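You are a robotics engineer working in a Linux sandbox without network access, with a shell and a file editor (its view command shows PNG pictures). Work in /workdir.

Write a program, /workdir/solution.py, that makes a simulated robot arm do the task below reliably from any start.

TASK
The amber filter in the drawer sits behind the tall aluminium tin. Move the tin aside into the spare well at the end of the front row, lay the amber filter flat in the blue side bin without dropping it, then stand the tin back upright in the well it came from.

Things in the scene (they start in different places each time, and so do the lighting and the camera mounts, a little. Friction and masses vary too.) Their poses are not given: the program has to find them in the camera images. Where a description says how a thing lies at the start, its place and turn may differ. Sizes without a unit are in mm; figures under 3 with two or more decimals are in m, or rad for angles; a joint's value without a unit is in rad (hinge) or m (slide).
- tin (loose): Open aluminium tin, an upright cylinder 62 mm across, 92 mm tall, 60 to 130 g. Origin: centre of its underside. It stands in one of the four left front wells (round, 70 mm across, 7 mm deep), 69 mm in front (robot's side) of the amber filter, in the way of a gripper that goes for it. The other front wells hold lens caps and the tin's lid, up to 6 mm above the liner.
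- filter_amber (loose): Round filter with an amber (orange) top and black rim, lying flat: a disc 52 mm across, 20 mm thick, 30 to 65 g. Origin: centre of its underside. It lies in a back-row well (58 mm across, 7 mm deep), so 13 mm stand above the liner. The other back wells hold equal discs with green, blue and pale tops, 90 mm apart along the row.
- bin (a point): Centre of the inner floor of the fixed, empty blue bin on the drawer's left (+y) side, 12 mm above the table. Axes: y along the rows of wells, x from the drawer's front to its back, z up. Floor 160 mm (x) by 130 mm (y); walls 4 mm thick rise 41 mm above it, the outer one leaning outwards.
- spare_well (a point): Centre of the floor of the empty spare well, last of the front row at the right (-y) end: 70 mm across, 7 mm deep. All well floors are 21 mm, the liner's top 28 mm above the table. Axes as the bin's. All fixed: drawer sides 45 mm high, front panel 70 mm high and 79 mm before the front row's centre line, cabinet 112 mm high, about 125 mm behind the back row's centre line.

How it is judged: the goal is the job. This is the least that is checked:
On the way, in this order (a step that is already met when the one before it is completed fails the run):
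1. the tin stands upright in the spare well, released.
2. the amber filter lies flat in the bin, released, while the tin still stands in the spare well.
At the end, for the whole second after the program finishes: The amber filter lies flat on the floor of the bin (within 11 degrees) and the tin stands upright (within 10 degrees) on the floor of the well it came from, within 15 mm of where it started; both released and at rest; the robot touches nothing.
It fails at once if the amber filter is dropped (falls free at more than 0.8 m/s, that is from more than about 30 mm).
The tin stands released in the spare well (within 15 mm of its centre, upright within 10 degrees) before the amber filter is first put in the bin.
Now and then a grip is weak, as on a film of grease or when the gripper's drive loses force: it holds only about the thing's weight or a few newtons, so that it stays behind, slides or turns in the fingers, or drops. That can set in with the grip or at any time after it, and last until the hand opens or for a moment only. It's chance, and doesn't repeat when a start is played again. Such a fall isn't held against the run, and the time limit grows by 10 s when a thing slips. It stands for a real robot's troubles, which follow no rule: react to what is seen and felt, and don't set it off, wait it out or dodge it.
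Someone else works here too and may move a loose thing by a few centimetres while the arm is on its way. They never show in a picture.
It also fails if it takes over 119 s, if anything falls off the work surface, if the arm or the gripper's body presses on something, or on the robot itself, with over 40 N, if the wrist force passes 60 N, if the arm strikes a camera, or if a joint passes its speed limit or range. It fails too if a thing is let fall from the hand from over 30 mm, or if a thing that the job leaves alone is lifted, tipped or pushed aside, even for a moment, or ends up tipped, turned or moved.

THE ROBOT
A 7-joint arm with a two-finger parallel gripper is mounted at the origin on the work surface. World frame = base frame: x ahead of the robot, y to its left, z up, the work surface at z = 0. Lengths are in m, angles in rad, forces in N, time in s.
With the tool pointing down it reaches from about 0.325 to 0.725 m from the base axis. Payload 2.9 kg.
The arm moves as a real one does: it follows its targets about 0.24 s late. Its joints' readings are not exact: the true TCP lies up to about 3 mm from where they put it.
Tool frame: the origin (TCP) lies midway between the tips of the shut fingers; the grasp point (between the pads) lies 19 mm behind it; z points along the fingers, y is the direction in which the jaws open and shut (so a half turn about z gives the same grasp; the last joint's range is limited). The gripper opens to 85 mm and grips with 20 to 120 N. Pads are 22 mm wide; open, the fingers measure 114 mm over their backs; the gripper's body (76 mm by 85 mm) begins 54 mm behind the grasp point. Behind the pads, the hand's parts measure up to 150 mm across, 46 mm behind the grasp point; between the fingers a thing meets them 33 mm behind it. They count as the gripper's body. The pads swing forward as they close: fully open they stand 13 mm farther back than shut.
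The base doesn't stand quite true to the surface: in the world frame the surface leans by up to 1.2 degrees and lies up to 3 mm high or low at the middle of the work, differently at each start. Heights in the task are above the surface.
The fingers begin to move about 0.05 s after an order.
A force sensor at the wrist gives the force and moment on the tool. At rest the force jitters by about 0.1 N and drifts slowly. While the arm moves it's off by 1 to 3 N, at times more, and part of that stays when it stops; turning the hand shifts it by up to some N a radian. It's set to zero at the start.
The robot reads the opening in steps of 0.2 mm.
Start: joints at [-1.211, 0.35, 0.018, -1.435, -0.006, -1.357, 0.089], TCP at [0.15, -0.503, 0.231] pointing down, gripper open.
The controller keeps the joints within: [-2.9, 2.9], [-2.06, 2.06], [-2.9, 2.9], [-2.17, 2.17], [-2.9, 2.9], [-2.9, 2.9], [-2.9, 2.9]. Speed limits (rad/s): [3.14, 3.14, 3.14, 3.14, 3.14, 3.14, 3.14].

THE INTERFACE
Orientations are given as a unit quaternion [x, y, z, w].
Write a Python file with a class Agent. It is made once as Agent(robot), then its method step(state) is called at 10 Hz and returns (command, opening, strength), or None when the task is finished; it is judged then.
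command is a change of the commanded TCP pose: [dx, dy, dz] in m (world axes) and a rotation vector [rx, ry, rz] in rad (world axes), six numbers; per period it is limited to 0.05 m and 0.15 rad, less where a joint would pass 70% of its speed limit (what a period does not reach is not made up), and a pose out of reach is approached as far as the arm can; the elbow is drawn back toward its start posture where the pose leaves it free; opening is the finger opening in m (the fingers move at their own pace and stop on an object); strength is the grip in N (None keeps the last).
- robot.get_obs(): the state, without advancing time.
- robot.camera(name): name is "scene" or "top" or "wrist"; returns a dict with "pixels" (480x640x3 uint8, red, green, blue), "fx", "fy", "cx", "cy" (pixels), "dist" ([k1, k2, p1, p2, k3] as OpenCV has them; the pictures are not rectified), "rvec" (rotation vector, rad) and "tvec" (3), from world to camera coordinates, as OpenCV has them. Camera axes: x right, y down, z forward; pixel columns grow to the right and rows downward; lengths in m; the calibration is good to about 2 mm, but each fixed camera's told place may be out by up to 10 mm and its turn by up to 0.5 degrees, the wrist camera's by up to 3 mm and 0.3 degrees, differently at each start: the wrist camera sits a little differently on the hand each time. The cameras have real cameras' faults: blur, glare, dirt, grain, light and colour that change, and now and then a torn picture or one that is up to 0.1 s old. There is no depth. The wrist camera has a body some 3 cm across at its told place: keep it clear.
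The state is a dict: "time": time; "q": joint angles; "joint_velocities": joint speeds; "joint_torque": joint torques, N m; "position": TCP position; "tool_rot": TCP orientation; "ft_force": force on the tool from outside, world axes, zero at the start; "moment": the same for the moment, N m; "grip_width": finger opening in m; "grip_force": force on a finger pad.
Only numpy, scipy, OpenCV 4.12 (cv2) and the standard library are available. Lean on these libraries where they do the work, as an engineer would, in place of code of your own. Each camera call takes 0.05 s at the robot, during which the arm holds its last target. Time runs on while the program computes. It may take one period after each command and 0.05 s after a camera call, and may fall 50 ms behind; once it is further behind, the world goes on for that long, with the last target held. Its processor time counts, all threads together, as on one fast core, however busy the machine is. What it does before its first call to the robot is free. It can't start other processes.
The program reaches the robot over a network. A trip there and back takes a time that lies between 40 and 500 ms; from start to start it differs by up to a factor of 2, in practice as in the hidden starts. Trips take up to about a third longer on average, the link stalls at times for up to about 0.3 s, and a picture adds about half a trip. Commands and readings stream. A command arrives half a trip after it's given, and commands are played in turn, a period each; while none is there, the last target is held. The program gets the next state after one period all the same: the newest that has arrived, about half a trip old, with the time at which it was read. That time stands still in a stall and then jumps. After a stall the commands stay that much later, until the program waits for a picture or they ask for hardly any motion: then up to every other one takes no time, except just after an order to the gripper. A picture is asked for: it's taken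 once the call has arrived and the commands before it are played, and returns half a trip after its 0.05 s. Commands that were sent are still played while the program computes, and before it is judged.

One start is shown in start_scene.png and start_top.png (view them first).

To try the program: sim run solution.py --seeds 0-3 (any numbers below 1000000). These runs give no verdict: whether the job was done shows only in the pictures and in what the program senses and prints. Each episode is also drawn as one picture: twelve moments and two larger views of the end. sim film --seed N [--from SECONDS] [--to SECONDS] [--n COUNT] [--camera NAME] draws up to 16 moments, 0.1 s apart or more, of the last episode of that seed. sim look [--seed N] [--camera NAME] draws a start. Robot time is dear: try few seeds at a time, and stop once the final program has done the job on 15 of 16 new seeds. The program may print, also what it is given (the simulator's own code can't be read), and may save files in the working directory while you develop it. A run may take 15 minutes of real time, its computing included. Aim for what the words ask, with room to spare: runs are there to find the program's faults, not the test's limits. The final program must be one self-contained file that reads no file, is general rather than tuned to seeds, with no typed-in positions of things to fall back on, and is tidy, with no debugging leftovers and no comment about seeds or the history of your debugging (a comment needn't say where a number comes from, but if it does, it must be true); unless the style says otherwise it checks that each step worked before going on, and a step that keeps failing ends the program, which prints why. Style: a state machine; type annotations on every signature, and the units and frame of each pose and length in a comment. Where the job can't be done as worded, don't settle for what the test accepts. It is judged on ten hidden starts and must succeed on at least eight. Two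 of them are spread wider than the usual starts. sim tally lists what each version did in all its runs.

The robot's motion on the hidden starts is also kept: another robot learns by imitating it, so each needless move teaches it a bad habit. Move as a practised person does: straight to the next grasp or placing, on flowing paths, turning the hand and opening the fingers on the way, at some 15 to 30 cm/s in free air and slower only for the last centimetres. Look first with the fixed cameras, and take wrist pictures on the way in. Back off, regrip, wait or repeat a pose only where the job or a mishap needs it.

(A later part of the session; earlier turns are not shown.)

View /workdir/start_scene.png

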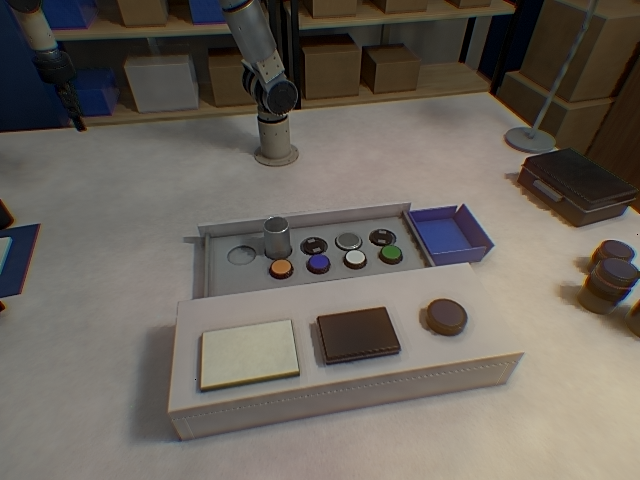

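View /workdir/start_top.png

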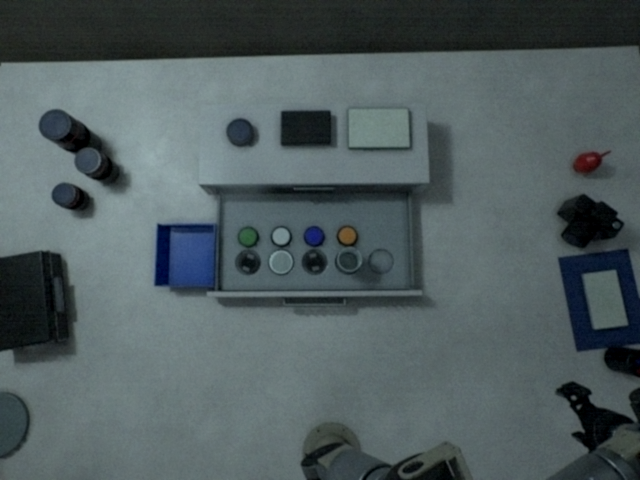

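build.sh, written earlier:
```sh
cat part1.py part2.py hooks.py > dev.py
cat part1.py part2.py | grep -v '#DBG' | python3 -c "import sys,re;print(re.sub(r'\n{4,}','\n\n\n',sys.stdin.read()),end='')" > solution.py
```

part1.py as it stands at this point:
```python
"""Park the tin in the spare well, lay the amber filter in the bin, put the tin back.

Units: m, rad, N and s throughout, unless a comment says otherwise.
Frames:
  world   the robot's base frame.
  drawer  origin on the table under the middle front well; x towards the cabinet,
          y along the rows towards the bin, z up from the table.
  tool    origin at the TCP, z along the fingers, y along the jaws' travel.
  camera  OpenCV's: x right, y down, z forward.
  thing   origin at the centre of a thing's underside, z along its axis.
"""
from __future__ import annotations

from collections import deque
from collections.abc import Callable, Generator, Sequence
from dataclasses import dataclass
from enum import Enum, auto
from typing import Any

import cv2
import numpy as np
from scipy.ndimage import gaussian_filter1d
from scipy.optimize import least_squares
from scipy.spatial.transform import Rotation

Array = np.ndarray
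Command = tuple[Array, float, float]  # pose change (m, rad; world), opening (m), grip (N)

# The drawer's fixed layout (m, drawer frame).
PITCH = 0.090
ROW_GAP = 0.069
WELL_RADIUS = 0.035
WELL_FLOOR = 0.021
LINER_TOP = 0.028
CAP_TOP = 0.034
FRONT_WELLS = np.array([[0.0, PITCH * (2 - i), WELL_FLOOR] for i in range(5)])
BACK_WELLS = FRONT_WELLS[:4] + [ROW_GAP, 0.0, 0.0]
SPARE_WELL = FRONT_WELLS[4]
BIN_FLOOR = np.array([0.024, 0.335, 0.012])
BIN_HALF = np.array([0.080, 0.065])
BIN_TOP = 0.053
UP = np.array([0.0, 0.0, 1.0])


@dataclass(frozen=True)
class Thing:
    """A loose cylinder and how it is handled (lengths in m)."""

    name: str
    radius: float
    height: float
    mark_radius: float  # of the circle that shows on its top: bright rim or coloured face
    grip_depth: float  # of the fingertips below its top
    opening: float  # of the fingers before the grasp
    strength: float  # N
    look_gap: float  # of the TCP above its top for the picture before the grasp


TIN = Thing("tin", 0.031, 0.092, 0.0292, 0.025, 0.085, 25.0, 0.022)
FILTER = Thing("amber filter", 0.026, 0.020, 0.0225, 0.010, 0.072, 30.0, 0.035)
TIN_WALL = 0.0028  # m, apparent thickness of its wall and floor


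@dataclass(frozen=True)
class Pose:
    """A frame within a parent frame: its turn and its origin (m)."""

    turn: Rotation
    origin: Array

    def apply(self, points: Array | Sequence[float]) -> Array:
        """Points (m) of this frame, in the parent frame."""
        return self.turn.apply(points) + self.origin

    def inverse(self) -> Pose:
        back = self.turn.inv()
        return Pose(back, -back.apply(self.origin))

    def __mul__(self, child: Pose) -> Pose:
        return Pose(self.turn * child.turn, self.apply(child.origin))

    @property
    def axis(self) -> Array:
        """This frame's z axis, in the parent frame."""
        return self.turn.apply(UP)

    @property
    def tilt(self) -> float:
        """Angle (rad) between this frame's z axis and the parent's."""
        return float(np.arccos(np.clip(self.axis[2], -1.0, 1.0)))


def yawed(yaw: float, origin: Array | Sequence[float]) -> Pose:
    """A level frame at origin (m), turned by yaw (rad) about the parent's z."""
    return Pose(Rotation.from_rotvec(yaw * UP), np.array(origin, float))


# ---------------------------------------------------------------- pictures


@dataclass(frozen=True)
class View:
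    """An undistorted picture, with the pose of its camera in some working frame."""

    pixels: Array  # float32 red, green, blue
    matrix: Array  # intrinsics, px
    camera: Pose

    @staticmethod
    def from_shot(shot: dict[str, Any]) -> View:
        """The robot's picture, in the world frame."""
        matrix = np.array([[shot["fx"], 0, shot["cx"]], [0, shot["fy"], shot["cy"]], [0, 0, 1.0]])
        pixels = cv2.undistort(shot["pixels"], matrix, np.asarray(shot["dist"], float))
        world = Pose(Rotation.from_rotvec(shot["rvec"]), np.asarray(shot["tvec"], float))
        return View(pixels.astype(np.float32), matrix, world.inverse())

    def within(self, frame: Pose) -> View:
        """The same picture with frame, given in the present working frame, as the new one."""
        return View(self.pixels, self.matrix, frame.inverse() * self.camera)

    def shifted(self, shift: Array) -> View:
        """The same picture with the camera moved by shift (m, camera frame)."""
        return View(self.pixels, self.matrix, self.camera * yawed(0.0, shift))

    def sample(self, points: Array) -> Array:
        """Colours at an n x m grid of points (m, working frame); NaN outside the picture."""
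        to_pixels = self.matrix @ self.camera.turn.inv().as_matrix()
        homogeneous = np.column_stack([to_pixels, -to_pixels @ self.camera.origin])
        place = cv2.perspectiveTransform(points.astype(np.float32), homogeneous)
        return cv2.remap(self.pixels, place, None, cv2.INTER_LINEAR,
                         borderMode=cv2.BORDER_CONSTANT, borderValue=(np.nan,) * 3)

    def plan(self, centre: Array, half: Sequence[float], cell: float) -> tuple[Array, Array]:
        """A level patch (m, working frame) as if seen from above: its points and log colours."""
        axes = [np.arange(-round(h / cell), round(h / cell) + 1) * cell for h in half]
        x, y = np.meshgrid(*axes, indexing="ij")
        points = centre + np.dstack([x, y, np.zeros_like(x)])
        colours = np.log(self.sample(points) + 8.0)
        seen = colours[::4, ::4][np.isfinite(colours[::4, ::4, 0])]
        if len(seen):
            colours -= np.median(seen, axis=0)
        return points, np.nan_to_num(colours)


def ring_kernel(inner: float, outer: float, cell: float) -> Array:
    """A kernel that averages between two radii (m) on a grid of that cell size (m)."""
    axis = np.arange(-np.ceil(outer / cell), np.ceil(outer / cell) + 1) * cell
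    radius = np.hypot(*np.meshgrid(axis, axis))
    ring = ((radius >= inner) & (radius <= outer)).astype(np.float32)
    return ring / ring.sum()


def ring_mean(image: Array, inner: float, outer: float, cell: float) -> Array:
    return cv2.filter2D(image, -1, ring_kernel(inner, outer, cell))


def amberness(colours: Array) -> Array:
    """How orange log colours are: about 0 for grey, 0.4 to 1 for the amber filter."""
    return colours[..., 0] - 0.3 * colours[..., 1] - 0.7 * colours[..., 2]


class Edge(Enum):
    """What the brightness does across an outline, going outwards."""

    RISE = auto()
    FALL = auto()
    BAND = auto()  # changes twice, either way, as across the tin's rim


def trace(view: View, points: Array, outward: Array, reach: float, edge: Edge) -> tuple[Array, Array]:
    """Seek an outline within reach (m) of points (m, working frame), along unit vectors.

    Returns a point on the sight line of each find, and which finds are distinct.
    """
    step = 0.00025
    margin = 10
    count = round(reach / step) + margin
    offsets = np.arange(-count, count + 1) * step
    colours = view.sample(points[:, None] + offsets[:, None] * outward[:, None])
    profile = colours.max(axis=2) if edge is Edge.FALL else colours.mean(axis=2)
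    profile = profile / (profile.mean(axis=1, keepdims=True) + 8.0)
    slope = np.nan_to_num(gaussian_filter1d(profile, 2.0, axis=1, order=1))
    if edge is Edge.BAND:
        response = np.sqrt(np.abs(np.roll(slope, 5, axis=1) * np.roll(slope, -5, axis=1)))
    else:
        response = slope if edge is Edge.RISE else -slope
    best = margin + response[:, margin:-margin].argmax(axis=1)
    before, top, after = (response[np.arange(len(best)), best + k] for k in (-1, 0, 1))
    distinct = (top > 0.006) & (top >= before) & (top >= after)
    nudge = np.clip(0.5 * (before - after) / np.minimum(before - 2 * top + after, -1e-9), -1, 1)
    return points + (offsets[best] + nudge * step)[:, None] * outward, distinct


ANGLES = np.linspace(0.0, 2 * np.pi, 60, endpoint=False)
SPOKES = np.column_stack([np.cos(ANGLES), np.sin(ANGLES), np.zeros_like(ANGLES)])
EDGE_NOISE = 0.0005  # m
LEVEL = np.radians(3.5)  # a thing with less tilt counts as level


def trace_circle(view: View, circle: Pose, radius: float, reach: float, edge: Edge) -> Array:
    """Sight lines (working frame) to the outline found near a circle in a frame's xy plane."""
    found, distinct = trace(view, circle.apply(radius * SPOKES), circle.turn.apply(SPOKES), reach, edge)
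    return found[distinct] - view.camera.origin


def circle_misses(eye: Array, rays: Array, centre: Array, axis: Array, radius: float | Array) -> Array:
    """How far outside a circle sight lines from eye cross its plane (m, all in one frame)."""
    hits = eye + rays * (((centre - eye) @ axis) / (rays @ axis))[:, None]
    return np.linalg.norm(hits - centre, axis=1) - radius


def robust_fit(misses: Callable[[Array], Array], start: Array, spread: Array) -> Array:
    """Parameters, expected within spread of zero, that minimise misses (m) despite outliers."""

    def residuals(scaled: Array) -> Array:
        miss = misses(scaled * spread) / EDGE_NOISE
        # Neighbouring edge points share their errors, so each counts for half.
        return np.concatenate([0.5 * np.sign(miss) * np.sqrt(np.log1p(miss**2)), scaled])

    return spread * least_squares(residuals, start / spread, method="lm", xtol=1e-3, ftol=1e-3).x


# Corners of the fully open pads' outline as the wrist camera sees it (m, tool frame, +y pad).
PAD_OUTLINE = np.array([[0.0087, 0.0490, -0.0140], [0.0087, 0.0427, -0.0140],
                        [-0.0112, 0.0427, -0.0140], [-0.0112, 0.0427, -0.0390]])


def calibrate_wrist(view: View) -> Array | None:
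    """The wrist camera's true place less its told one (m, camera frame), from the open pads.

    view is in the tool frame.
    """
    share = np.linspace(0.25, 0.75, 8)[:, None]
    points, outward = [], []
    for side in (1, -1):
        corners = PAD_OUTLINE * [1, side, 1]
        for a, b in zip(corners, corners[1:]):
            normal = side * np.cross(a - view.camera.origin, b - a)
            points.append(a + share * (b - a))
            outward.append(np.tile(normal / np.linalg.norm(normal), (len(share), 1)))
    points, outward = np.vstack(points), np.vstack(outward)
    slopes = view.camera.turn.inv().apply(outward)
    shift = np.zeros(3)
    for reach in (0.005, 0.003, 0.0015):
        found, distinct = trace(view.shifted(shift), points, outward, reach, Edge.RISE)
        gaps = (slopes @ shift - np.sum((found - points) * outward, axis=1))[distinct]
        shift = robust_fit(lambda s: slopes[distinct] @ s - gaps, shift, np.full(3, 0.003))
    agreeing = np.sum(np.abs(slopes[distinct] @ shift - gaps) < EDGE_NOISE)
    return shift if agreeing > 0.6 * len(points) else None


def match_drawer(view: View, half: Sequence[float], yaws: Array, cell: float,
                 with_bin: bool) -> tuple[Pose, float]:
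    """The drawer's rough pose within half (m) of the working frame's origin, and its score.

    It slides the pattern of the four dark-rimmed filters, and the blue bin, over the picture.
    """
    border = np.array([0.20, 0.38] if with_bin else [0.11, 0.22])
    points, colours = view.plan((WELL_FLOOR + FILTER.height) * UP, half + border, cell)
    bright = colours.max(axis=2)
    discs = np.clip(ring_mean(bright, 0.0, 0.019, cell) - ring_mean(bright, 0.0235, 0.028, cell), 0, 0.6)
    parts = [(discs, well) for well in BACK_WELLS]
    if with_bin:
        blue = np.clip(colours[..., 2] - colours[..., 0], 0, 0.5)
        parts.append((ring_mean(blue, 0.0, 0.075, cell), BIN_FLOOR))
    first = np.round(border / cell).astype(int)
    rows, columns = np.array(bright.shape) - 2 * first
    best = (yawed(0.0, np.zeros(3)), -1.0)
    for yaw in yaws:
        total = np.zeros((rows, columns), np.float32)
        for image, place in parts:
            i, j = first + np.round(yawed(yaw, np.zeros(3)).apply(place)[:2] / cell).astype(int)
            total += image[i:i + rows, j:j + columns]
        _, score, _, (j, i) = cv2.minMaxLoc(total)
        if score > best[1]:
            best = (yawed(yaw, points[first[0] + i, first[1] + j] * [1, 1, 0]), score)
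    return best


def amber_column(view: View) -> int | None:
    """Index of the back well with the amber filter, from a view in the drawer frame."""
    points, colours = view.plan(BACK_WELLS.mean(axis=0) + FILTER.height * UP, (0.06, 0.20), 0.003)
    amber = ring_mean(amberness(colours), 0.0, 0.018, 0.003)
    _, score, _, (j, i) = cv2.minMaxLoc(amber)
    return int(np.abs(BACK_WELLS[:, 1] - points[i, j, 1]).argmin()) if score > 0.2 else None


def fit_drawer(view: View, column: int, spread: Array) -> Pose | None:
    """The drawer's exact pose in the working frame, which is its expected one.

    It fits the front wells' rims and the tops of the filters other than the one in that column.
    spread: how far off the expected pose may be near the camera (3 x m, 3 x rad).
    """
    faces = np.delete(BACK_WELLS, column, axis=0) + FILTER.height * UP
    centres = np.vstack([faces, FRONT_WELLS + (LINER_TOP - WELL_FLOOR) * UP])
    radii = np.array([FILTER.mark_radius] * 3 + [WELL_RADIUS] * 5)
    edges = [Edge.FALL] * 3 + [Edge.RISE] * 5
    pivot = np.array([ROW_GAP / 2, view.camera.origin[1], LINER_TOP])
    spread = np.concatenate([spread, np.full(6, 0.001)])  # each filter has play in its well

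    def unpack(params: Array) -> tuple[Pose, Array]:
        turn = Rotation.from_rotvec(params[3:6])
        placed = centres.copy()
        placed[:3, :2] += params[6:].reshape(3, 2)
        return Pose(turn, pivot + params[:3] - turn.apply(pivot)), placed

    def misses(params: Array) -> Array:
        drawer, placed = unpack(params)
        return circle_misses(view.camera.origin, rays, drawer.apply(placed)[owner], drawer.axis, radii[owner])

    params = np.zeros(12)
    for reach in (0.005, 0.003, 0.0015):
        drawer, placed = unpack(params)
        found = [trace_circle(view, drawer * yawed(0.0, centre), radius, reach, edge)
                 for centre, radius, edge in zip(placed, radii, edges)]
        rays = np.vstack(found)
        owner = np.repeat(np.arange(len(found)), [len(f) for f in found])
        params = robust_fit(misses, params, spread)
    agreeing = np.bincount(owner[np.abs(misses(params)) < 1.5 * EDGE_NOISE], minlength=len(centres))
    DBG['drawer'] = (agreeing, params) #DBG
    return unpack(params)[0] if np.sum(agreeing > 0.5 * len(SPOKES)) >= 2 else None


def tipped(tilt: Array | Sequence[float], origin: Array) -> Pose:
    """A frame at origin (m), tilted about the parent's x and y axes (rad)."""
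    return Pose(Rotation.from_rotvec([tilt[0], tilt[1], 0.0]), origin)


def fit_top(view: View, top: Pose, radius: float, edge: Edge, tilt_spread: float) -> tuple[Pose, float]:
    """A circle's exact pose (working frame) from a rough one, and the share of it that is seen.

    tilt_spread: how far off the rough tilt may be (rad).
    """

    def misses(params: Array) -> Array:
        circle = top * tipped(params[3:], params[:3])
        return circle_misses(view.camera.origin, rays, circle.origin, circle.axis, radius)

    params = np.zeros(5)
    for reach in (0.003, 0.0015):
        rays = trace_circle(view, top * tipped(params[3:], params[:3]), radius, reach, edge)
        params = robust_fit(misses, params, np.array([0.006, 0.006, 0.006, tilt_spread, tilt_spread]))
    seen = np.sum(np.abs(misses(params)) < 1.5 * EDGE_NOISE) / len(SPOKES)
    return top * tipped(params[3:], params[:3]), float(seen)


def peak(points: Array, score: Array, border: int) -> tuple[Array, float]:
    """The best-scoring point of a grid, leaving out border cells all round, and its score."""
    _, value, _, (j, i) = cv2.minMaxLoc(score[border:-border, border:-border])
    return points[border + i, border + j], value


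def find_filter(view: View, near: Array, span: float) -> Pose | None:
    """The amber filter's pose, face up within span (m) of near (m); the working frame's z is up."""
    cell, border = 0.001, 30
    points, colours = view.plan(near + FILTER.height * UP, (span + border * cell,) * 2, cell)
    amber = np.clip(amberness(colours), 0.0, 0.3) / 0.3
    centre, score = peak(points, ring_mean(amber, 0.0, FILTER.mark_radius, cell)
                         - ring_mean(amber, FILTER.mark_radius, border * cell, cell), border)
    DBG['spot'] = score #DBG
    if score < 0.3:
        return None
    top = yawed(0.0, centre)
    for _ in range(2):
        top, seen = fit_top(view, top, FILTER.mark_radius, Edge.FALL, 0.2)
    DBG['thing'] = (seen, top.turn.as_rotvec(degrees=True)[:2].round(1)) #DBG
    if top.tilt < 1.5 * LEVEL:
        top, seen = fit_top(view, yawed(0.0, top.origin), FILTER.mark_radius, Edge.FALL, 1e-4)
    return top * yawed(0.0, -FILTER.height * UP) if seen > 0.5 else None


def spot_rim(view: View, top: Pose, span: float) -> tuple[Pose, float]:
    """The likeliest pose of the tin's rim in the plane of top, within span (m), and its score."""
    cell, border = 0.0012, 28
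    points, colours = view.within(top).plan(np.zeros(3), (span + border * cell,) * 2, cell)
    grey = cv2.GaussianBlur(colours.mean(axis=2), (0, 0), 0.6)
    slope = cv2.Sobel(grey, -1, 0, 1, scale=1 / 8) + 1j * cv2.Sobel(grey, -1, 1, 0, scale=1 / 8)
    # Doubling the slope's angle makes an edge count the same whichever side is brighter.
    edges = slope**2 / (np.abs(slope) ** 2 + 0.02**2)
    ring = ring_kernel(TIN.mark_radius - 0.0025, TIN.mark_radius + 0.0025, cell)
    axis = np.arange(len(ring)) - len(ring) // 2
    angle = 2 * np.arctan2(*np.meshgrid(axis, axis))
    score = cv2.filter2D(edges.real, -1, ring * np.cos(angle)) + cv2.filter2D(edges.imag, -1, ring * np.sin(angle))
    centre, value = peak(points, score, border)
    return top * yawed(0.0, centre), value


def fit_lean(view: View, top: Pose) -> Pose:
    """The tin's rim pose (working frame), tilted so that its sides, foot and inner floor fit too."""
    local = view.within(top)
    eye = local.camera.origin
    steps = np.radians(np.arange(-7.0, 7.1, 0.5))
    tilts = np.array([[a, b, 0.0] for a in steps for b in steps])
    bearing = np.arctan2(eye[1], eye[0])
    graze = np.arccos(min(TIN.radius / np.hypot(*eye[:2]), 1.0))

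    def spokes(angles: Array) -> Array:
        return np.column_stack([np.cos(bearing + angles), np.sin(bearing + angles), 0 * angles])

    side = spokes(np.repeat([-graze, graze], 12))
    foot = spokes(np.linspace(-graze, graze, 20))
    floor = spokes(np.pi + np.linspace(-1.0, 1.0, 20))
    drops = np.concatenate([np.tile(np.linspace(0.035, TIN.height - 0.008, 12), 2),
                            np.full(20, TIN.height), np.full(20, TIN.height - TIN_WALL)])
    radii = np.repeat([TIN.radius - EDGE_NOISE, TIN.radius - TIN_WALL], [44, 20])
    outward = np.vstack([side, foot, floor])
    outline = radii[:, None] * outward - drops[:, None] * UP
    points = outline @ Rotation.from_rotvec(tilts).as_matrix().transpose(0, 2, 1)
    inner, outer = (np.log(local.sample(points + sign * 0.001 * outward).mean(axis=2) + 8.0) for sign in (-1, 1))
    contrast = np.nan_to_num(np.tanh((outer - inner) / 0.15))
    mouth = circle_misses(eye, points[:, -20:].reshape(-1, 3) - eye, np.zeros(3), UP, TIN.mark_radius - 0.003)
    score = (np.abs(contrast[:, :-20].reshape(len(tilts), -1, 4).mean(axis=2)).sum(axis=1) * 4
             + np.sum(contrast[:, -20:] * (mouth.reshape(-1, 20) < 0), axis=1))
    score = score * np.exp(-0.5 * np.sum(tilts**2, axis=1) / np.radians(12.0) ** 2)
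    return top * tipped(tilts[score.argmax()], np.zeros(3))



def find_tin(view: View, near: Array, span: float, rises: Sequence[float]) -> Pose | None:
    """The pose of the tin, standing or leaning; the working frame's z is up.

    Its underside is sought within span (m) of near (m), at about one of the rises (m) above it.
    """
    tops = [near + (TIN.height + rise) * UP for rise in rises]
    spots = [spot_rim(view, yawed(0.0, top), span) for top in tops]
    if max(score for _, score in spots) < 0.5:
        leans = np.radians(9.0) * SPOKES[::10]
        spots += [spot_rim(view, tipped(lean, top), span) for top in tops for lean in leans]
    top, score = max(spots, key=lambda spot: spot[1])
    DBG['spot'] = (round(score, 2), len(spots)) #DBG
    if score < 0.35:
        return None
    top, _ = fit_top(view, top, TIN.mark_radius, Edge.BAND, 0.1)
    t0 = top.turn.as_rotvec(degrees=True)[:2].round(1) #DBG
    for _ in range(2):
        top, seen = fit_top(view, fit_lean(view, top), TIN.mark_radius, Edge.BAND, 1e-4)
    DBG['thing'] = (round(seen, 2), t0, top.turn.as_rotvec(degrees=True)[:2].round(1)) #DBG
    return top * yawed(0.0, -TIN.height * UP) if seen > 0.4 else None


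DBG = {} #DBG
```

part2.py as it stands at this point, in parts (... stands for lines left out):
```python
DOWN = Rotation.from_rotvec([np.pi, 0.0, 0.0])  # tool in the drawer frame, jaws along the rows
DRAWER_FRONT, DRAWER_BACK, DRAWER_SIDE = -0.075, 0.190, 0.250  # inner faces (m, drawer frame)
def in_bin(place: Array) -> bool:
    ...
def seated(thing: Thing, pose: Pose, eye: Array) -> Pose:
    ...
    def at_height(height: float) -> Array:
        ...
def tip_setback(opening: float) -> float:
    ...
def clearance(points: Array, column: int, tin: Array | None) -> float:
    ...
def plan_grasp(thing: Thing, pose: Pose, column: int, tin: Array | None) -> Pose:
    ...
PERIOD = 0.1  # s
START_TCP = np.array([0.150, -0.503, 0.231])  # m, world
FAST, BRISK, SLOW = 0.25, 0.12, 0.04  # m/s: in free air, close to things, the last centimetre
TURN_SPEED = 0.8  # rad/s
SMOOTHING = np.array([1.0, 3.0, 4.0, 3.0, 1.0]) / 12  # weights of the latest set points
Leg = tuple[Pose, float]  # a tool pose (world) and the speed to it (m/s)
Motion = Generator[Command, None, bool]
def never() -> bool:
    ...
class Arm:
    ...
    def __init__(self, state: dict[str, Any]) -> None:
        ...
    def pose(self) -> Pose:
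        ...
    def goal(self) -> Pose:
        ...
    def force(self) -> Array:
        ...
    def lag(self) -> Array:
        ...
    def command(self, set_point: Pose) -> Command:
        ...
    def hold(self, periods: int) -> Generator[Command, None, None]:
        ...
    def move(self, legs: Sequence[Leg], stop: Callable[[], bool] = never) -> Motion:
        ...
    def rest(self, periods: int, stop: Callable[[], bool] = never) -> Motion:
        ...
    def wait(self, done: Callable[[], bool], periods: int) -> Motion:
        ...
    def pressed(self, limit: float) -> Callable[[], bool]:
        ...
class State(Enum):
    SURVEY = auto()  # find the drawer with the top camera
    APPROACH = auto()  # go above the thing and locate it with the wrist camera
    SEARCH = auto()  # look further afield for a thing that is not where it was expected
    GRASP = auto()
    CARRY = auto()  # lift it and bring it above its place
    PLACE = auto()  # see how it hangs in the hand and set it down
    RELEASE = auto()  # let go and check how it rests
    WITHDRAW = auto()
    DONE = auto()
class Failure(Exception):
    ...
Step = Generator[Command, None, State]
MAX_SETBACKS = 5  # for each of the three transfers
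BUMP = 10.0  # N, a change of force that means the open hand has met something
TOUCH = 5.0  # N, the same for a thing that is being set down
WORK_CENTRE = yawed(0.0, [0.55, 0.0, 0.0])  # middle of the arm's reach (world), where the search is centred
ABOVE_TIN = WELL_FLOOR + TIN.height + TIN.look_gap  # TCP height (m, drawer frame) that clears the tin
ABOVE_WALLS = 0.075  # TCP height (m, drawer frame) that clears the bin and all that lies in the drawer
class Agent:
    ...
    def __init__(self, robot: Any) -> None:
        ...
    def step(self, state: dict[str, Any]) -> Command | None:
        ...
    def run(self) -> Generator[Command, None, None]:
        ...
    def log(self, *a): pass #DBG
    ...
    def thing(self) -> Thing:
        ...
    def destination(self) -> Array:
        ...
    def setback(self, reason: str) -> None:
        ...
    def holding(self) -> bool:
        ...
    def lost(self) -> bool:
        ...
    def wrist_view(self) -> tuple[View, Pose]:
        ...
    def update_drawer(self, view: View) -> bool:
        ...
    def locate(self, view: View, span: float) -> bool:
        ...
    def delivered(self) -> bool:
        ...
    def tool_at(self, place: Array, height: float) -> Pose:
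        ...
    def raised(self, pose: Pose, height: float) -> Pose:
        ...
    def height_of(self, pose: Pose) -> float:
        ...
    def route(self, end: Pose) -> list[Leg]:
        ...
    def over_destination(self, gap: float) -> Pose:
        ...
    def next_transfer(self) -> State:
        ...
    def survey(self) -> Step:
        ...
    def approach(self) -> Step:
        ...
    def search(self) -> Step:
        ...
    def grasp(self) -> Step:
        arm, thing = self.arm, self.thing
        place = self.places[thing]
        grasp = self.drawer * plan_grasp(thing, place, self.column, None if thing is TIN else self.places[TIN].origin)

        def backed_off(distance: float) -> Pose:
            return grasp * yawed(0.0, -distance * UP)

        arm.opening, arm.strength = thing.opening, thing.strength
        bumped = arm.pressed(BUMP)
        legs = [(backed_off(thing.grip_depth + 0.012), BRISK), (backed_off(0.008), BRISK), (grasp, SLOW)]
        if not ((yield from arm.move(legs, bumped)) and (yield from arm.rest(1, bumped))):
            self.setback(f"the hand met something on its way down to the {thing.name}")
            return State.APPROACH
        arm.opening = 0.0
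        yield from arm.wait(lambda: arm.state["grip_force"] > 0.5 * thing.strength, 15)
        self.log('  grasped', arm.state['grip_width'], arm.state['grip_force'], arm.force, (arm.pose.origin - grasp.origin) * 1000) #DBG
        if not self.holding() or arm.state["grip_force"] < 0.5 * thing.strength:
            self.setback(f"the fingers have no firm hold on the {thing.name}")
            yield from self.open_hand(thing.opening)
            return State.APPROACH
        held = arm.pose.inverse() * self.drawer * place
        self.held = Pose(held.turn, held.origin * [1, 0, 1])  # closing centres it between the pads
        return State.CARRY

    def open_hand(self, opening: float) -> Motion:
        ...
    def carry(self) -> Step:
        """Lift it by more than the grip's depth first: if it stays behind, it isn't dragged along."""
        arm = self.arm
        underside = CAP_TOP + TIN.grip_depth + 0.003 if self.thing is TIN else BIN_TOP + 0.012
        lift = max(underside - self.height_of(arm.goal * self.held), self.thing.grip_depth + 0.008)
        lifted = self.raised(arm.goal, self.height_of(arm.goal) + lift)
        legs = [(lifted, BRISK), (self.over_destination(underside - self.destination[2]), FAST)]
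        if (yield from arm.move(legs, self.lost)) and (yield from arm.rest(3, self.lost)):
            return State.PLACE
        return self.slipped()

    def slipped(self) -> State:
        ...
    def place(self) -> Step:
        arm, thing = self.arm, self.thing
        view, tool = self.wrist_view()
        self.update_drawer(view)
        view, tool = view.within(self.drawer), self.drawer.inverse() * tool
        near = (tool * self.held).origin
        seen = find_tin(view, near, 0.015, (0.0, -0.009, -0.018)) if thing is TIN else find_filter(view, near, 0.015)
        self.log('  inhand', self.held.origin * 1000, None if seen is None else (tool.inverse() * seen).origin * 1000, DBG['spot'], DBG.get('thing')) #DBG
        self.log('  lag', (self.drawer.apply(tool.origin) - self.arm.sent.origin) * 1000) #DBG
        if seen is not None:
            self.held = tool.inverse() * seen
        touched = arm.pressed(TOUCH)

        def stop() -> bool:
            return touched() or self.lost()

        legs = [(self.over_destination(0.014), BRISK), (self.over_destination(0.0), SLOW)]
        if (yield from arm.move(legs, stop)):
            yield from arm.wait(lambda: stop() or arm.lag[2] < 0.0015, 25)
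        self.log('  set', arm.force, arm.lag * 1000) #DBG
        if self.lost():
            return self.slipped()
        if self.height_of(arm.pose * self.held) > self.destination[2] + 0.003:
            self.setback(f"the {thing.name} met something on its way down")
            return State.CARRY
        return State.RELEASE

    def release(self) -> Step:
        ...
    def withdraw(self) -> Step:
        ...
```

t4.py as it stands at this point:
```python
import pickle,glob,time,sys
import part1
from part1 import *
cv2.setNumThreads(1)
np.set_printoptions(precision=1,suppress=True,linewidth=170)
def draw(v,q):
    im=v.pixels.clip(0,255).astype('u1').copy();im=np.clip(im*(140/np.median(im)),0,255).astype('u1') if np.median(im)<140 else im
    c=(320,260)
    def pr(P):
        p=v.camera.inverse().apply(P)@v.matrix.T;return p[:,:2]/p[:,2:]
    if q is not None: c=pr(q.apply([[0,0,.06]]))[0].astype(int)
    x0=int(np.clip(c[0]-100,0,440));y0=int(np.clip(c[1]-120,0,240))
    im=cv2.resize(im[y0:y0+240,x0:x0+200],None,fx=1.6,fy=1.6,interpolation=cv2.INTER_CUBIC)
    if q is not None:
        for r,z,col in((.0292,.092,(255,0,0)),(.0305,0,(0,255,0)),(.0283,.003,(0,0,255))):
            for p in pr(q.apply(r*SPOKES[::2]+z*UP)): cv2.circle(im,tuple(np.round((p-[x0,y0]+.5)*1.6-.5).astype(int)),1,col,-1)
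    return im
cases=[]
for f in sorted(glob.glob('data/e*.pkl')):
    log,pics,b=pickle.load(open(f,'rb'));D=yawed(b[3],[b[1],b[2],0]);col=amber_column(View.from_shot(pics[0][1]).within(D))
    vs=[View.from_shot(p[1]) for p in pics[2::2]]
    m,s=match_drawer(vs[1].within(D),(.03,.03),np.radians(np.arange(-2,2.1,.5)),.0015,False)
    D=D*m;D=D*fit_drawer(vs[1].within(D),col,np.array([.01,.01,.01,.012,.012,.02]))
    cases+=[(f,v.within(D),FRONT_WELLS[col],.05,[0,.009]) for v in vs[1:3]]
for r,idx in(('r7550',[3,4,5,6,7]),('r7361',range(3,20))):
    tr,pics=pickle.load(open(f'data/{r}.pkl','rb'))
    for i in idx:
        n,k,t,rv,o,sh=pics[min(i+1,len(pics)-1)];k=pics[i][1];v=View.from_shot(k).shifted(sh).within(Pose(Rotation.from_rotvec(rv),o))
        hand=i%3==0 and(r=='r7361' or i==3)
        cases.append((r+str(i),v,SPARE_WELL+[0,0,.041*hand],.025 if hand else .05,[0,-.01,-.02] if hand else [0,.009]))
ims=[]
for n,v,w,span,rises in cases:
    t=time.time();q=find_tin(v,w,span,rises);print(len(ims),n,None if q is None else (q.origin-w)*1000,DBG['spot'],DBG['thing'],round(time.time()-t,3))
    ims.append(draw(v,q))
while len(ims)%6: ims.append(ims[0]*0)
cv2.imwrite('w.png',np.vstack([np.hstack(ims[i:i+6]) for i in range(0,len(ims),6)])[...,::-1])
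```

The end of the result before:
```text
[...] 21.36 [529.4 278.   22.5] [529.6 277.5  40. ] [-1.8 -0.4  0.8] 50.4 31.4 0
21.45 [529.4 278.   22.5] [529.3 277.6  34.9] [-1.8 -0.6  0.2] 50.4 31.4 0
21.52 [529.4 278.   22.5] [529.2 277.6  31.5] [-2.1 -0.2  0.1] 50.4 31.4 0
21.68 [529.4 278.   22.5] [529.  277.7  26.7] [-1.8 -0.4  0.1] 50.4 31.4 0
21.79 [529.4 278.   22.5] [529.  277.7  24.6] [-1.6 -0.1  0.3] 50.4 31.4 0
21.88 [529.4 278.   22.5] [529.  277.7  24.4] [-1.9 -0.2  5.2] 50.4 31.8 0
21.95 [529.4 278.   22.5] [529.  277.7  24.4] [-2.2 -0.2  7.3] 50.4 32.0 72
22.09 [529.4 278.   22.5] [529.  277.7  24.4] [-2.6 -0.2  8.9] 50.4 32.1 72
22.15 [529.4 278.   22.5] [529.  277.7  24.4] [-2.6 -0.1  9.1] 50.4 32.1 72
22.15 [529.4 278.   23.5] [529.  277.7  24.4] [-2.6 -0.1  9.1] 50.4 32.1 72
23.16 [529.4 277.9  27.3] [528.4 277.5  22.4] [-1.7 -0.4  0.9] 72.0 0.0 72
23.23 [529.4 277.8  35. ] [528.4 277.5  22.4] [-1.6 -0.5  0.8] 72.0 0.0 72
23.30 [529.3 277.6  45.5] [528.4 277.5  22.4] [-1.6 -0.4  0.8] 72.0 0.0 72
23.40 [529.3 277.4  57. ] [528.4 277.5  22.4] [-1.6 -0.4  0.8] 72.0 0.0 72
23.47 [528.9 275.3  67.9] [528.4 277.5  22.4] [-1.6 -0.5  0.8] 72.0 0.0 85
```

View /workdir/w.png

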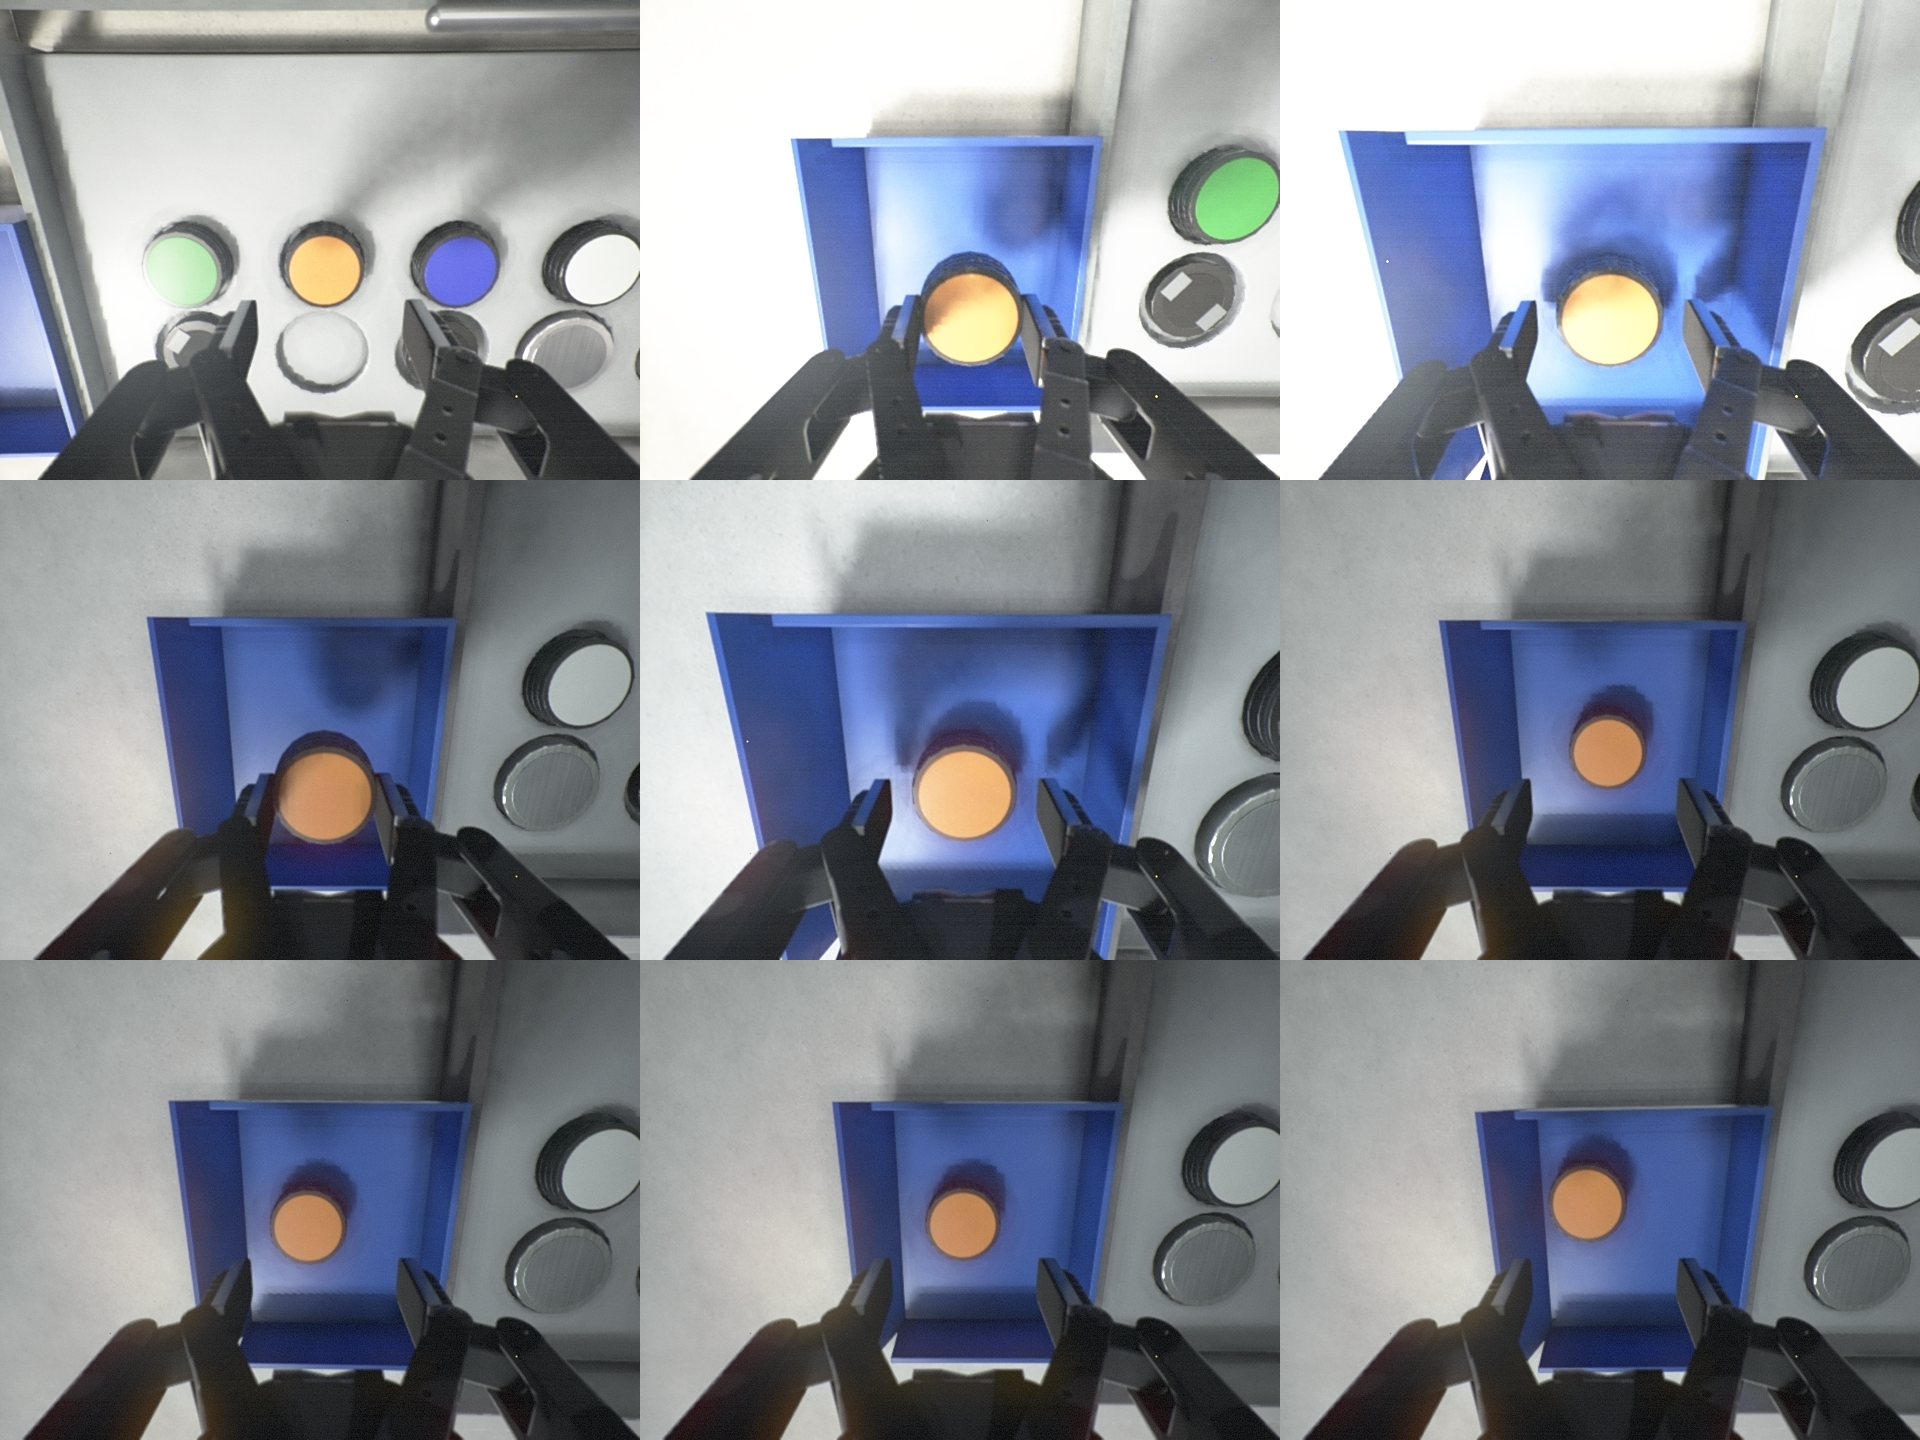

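```bash
cd /workdir; cat > ed.py <<'E'
class F:
    def __init__(s,n): s.n=n; s.s=open(n).read()
    def rep(s,a,b):
        assert s.s.count(a)==1,(s.s.count(a),a)
        s.s=s.s.replace(a,b); open(s.n,'w').write(s.s)
    def between(s,a,b,new):
        i=s.s.index(a);j=s.s.index(b,i);s.s=s.s[:i]+new+s.s[j:]; open(s.n,'w').write(s.s)
E
python3 - <<'E'
from ed import F
p=F('part1.py')
p.rep("    pixels: Array  # float32 red, green, blue\n","    pixels: Array  # red, green, blue, balanced so that the prevailing colour is grey at 128\n")
p.rep("""        pixels = cv2.undistort(shot["pixels"], matrix, np.asarray(shot["dist"], float))
""","""        pixels = cv2.undistort(shot["pixels"], matrix, np.asarray(shot["dist"], float))
        some = pixels[::8, ::8].reshape(-1, 3) + 1.0
        grey = some.mean(axis=1, keepdims=True)
        gains = 128.0 / (np.median(grey) * np.median(some / grey, axis=0))
""")
p.rep("pixels.astype(np.float32), matrix,","pixels * gains.astype(np.float32), matrix,")
p.between("        colours = np.log(self.sample(points) + 8.0)","\n\ndef ring_kernel","        return points, np.nan_to_num(np.log((self.sample(points) + DARK) / (128.0 + DARK)))\n")
p.rep("\n\n@dataclass(frozen=True)\nclass View","\nDARK = 16.0  # brightness added before taking ratios, to quieten the grain in dark places\n\n\n@dataclass(frozen=True)\nclass View")
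p.rep("keepdims=True) + 8.0)","keepdims=True) + DARK)")
p.rep("mean(axis=2) + 8.0)","mean(axis=2) + DARK)")
p.rep("0.0292, 0.025,","0.0292, 0.022,")
q=F('part2.py')
q.rep("CAP_TOP + TIN.grip_depth + 0.003","CAP_TOP + TIN.grip_depth + 0.007")
q.rep("arm.opening = 0.0\n","arm.opening = 2 * thing.radius - 0.014\n")
q.rep("""        if seen is not None:
            self.held = tool.inverse() * seen
""","""        if seen is not None:
            change = (tool * self.held).inverse() * seen
            unmoved = np.linalg.norm(change.origin) < 0.003 and change.tilt < LEVEL
            self.held = self.held * (yawed(0.0, change.origin / 2) if unmoved else change)
""")
E
sh build.sh; cat > t5.py <<'E'
import pickle,glob,time,sys
from part1 import *
cv2.setNumThreads(1)
np.set_printoptions(precision=1,suppress=True,linewidth=170)
for r in sys.argv[1:]:
    tr,pics=pickle.load(open(f'data/{r}.pkl','rb'))
    for i in range(2,len(pics)):
        n,k,t,rv,o,sh=pics[min(i+1,len(pics)-1)];k=pics[i][1];v=View.from_shot(k).shifted(sh).within(Pose(Rotation.from_rotvec(rv),o))
        w=v.camera.origin*[1,1,0]+[-.08,0,.021]
        DBG.clear();q=find_tin(v,w,.18,[0,.009]);print(i,w*1000,'T',None if q is None else q.origin*1000,DBG.get('spot'),DBG.get('thing'),end=' | ')
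        DBG.clear();q=find_filter(v,w,.18);print('F',None if q is None else q.origin*1000,round(DBG.get('spot'),2),DBG.get('thing'))
E
OMP_NUM_THREADS=1 python3 t5.py r7550 r7361; OMP_NUM_THREADS=1 python3 t1.py 2>&1 | head -13
```

```text
2 [ 5.8 91.9 21. ] T [ 1.6 88.5 20.9] (0.63, 2) (0.98, array([0.2, 0. ]), array([-0.3,  0. ])) | F [70.2 88.3 24.3] 0.75 (1.0, array([-0.6,  1.3]))
3 [  -0.9 -169.7   21. ] T [ 18.4 -28.9 -19. ] (0.56, 14) (0.45, array([-9.5, -1.7]), array([ 2. , -1.7])) | F None 0.07 None
4 [   0.7 -175.8   21. ] T [  -2.4 -180.4   19.5] (0.67, 2) (0.82, array([ 1.4, -1.1]), array([-0.1,  0.4])) | F None 0.11 None
5 [69.9 90.4 21. ] T [ 48.7 -15.6   1.2] (0.46, 14) (0.52, array([11. , -0.3]), array([ 9. , -2.8])) | F [70.7 88.1 23.4] 0.79 (1.0, array([-0.1,  0.1]))
6 [ 25.8 338.   21. ] T None (0.51, 2) (0.35, array([-0.4, -1.3]), array([-4.4, -2.8])) | F None 0.39 (0.38333333333333336, array([ 14.5, -21.6]))
7 [ 23.2 339.   21. ] T [ 74.4 324.2  14.6] (0.39, 14) (0.45, array([-5.9,  5.3]), array([-5.4,  0.3])) | F [ 24.1 334.7  14.7] 0.61 (1.0, array([0.4, 0.6]))
8 [  -4.2 -173.9   21. ] T [  -1.6 -179.9   20.2] (0.68, 2) (0.95, array([-0.1, -0.1]), array([-0.1,  0.4])) | F None 0.08 None
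9 [ 1.6 92.3 21. ] T None (0.59, 14) (0.4, array([ 9.1, -1.4]), array([16.6,  6.1])) | F None 0.04 None
10 [ 0.7 94.1 21. ] T [-1.2 89.2 21.2] (0.66, 2) (0.85, array([ 0.4, -0.5]), array([-0.6, -0. ])) | F None 0.06 None
2 [-12.9 -69.7  21. ] T [ -0.4 -88.8  21.3] (0.76, 2) (1.0, array([1.1, 1. ]), array([0.1, 0.5])) | F [ 68.6 -90.3  21.8] 0.69 (1.0, array([-0.3,  0.7]))
3 [   0.3 -172.9   21. ] T [ 12.7 -21.9 -21.7] (0.7, 14) (0.45, array([-6.9, -0.2]), array([6.6, 0.8])) | F [ 68.6 -90.2  21.8] 0.71 (1.0, array([0.1, 0.2]))
4 [  -2.9 -180.2   21. ] T [  -1.4 -179.4   21.1] (0.67, 2) (0.87, array([ 0. , -0.4]), array([0. , 1.1])) | F [ 68.5 -90.3  21.5] 0.77 (1.0, array([-0.2,  0.5]))
5 [ 68.  -87.7  21. ] T None (0.47, 14) (0.27, array([-2.5, -9.1]), array([-10. ,   0.9])) | F [ 68.4 -90.3  21.8] 0.73 (1.0, array([0.1, 0.5]))
6 [ 25.2 335.1  21. ] T None (0.53, 14) (0.28, array([12.9, -0.2]), array([ 1.4, -4.2])) | F None 0.41 (0.15, array([4.7, 4.5]))
7 [ 23.7 337.3  21. ] T None (0.34, 14) None | F [ 23.7 334.8  11.5] 0.91 (1.0, array([0.1, 0.8]))
8 [ 27.2 340.4  21. ] T [ 75.4 330.3  30.8] (0.49, 14) (0.45, array([-7.2, -7.6]), array([-4.8,  3.4])) | F [ 23.6 335.2  11.4] 0.88 (1.0, array([0. , 0.5]))
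9 [ 28.3 341.6  21. ] T None (0.48, 14) (0.33, array([ 5.7, -1.7]), array([ 3.2, -2.2])) | F [ 25.9 351.8  10.8] 0.86 (1.0, array([-0.2,  0.5]))
10 [ 27.9 340.6  21. ] T [ 15.4 203.9 -21.8] (0.71, 14) (0.68, array([ 6.4, -1.3]), array([-0.1, -0.3])) | F [ 26.  352.5  11.2] 0.81 (1.0, array([ 0.2, -0.4]))
11 [ 27.2 353.7  21. ] T None (0.59, 14) (0.37, array([12.6,  2.5]), array([17.6, 12.9])) | F [ 26.  351.7  11. ] 0.88 (1.0, array([-0.1,  0.6]))
12 [ 31.5 355.1  21. ] T [ 29.5 249.2   1.4] (0.61, 14) (0.45, array([11.4,  0.2]), array([6.4, 0.2])) | F [ 45.3 365.8  10.9] 0.9 (1.0, array([-0.2,  0.6]))
13 [  -3.5 -169.7   21. ] T [  -0.3 -179.5   20.8] (0.68, 2) (0.93, array([1.5, 0.6]), array([-0. ,  0.1])) | F None 0.32 (0.2, array([-4.1,  2.8]))
14 [  1.1 -87.3  21. ] T [30.2 42.  -5.6] (0.68, 14) (0.5, array([-9.3, -0.1]), array([-4.8, -6.6])) | F None 0.28 None
15 [ -1.3 -88.   21. ] T [  0.3 -90.5  21.4] (0.66, 2) (0.92, array([-0. , -0.6]), array([-0. ,  0.4])) | F None 0.34 (0.18333333333333332, array([-0.7, -1.7]))
[475. -54.   0.] 2.14 1 0.153 [-1.75 -1.27  0.66]
[ 598. -120.    0.] 2.39 2 0.179 [-0.88  1.77 -1.84]
[514.   6.   0.] 2.71 2 0.218 [-1.13 -1.46 -1.05]
[586.  30.   0.] 2.46 3 0.237 [ 1.18 -0.71  0.04]
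[505. -48.   0.] 2.6 1 0.166 [-0.82  0.41  1.38]
[ 598. -180.    0.] 2.52 2 0.154 [-1.71 -0.11  1.91]
[544.  54.   0.] 2.51 3 0.145 [-0.01  0.31  0.87]
[595. -78.   0.] 2.34 0 0.231 [-1.48  2.91 -0.41]
[547. 111.   0.] 2.79 1 0.203 [ 0.29 -0.32  0.52]
[ 607. -123.    0.] 2.4 1 0.195 [ 1.04 -0.72 -1.58]
[580. -12.   0.] 2.47 0 0.221 [-1.99  0.31  0.5 ]
[553.  -3.   0.] 1.9 1 0.219 [-1.65 -1.43 -1.06]
[-0.74 -0.02 -0.01] [1.06 1.26 1.14]
```

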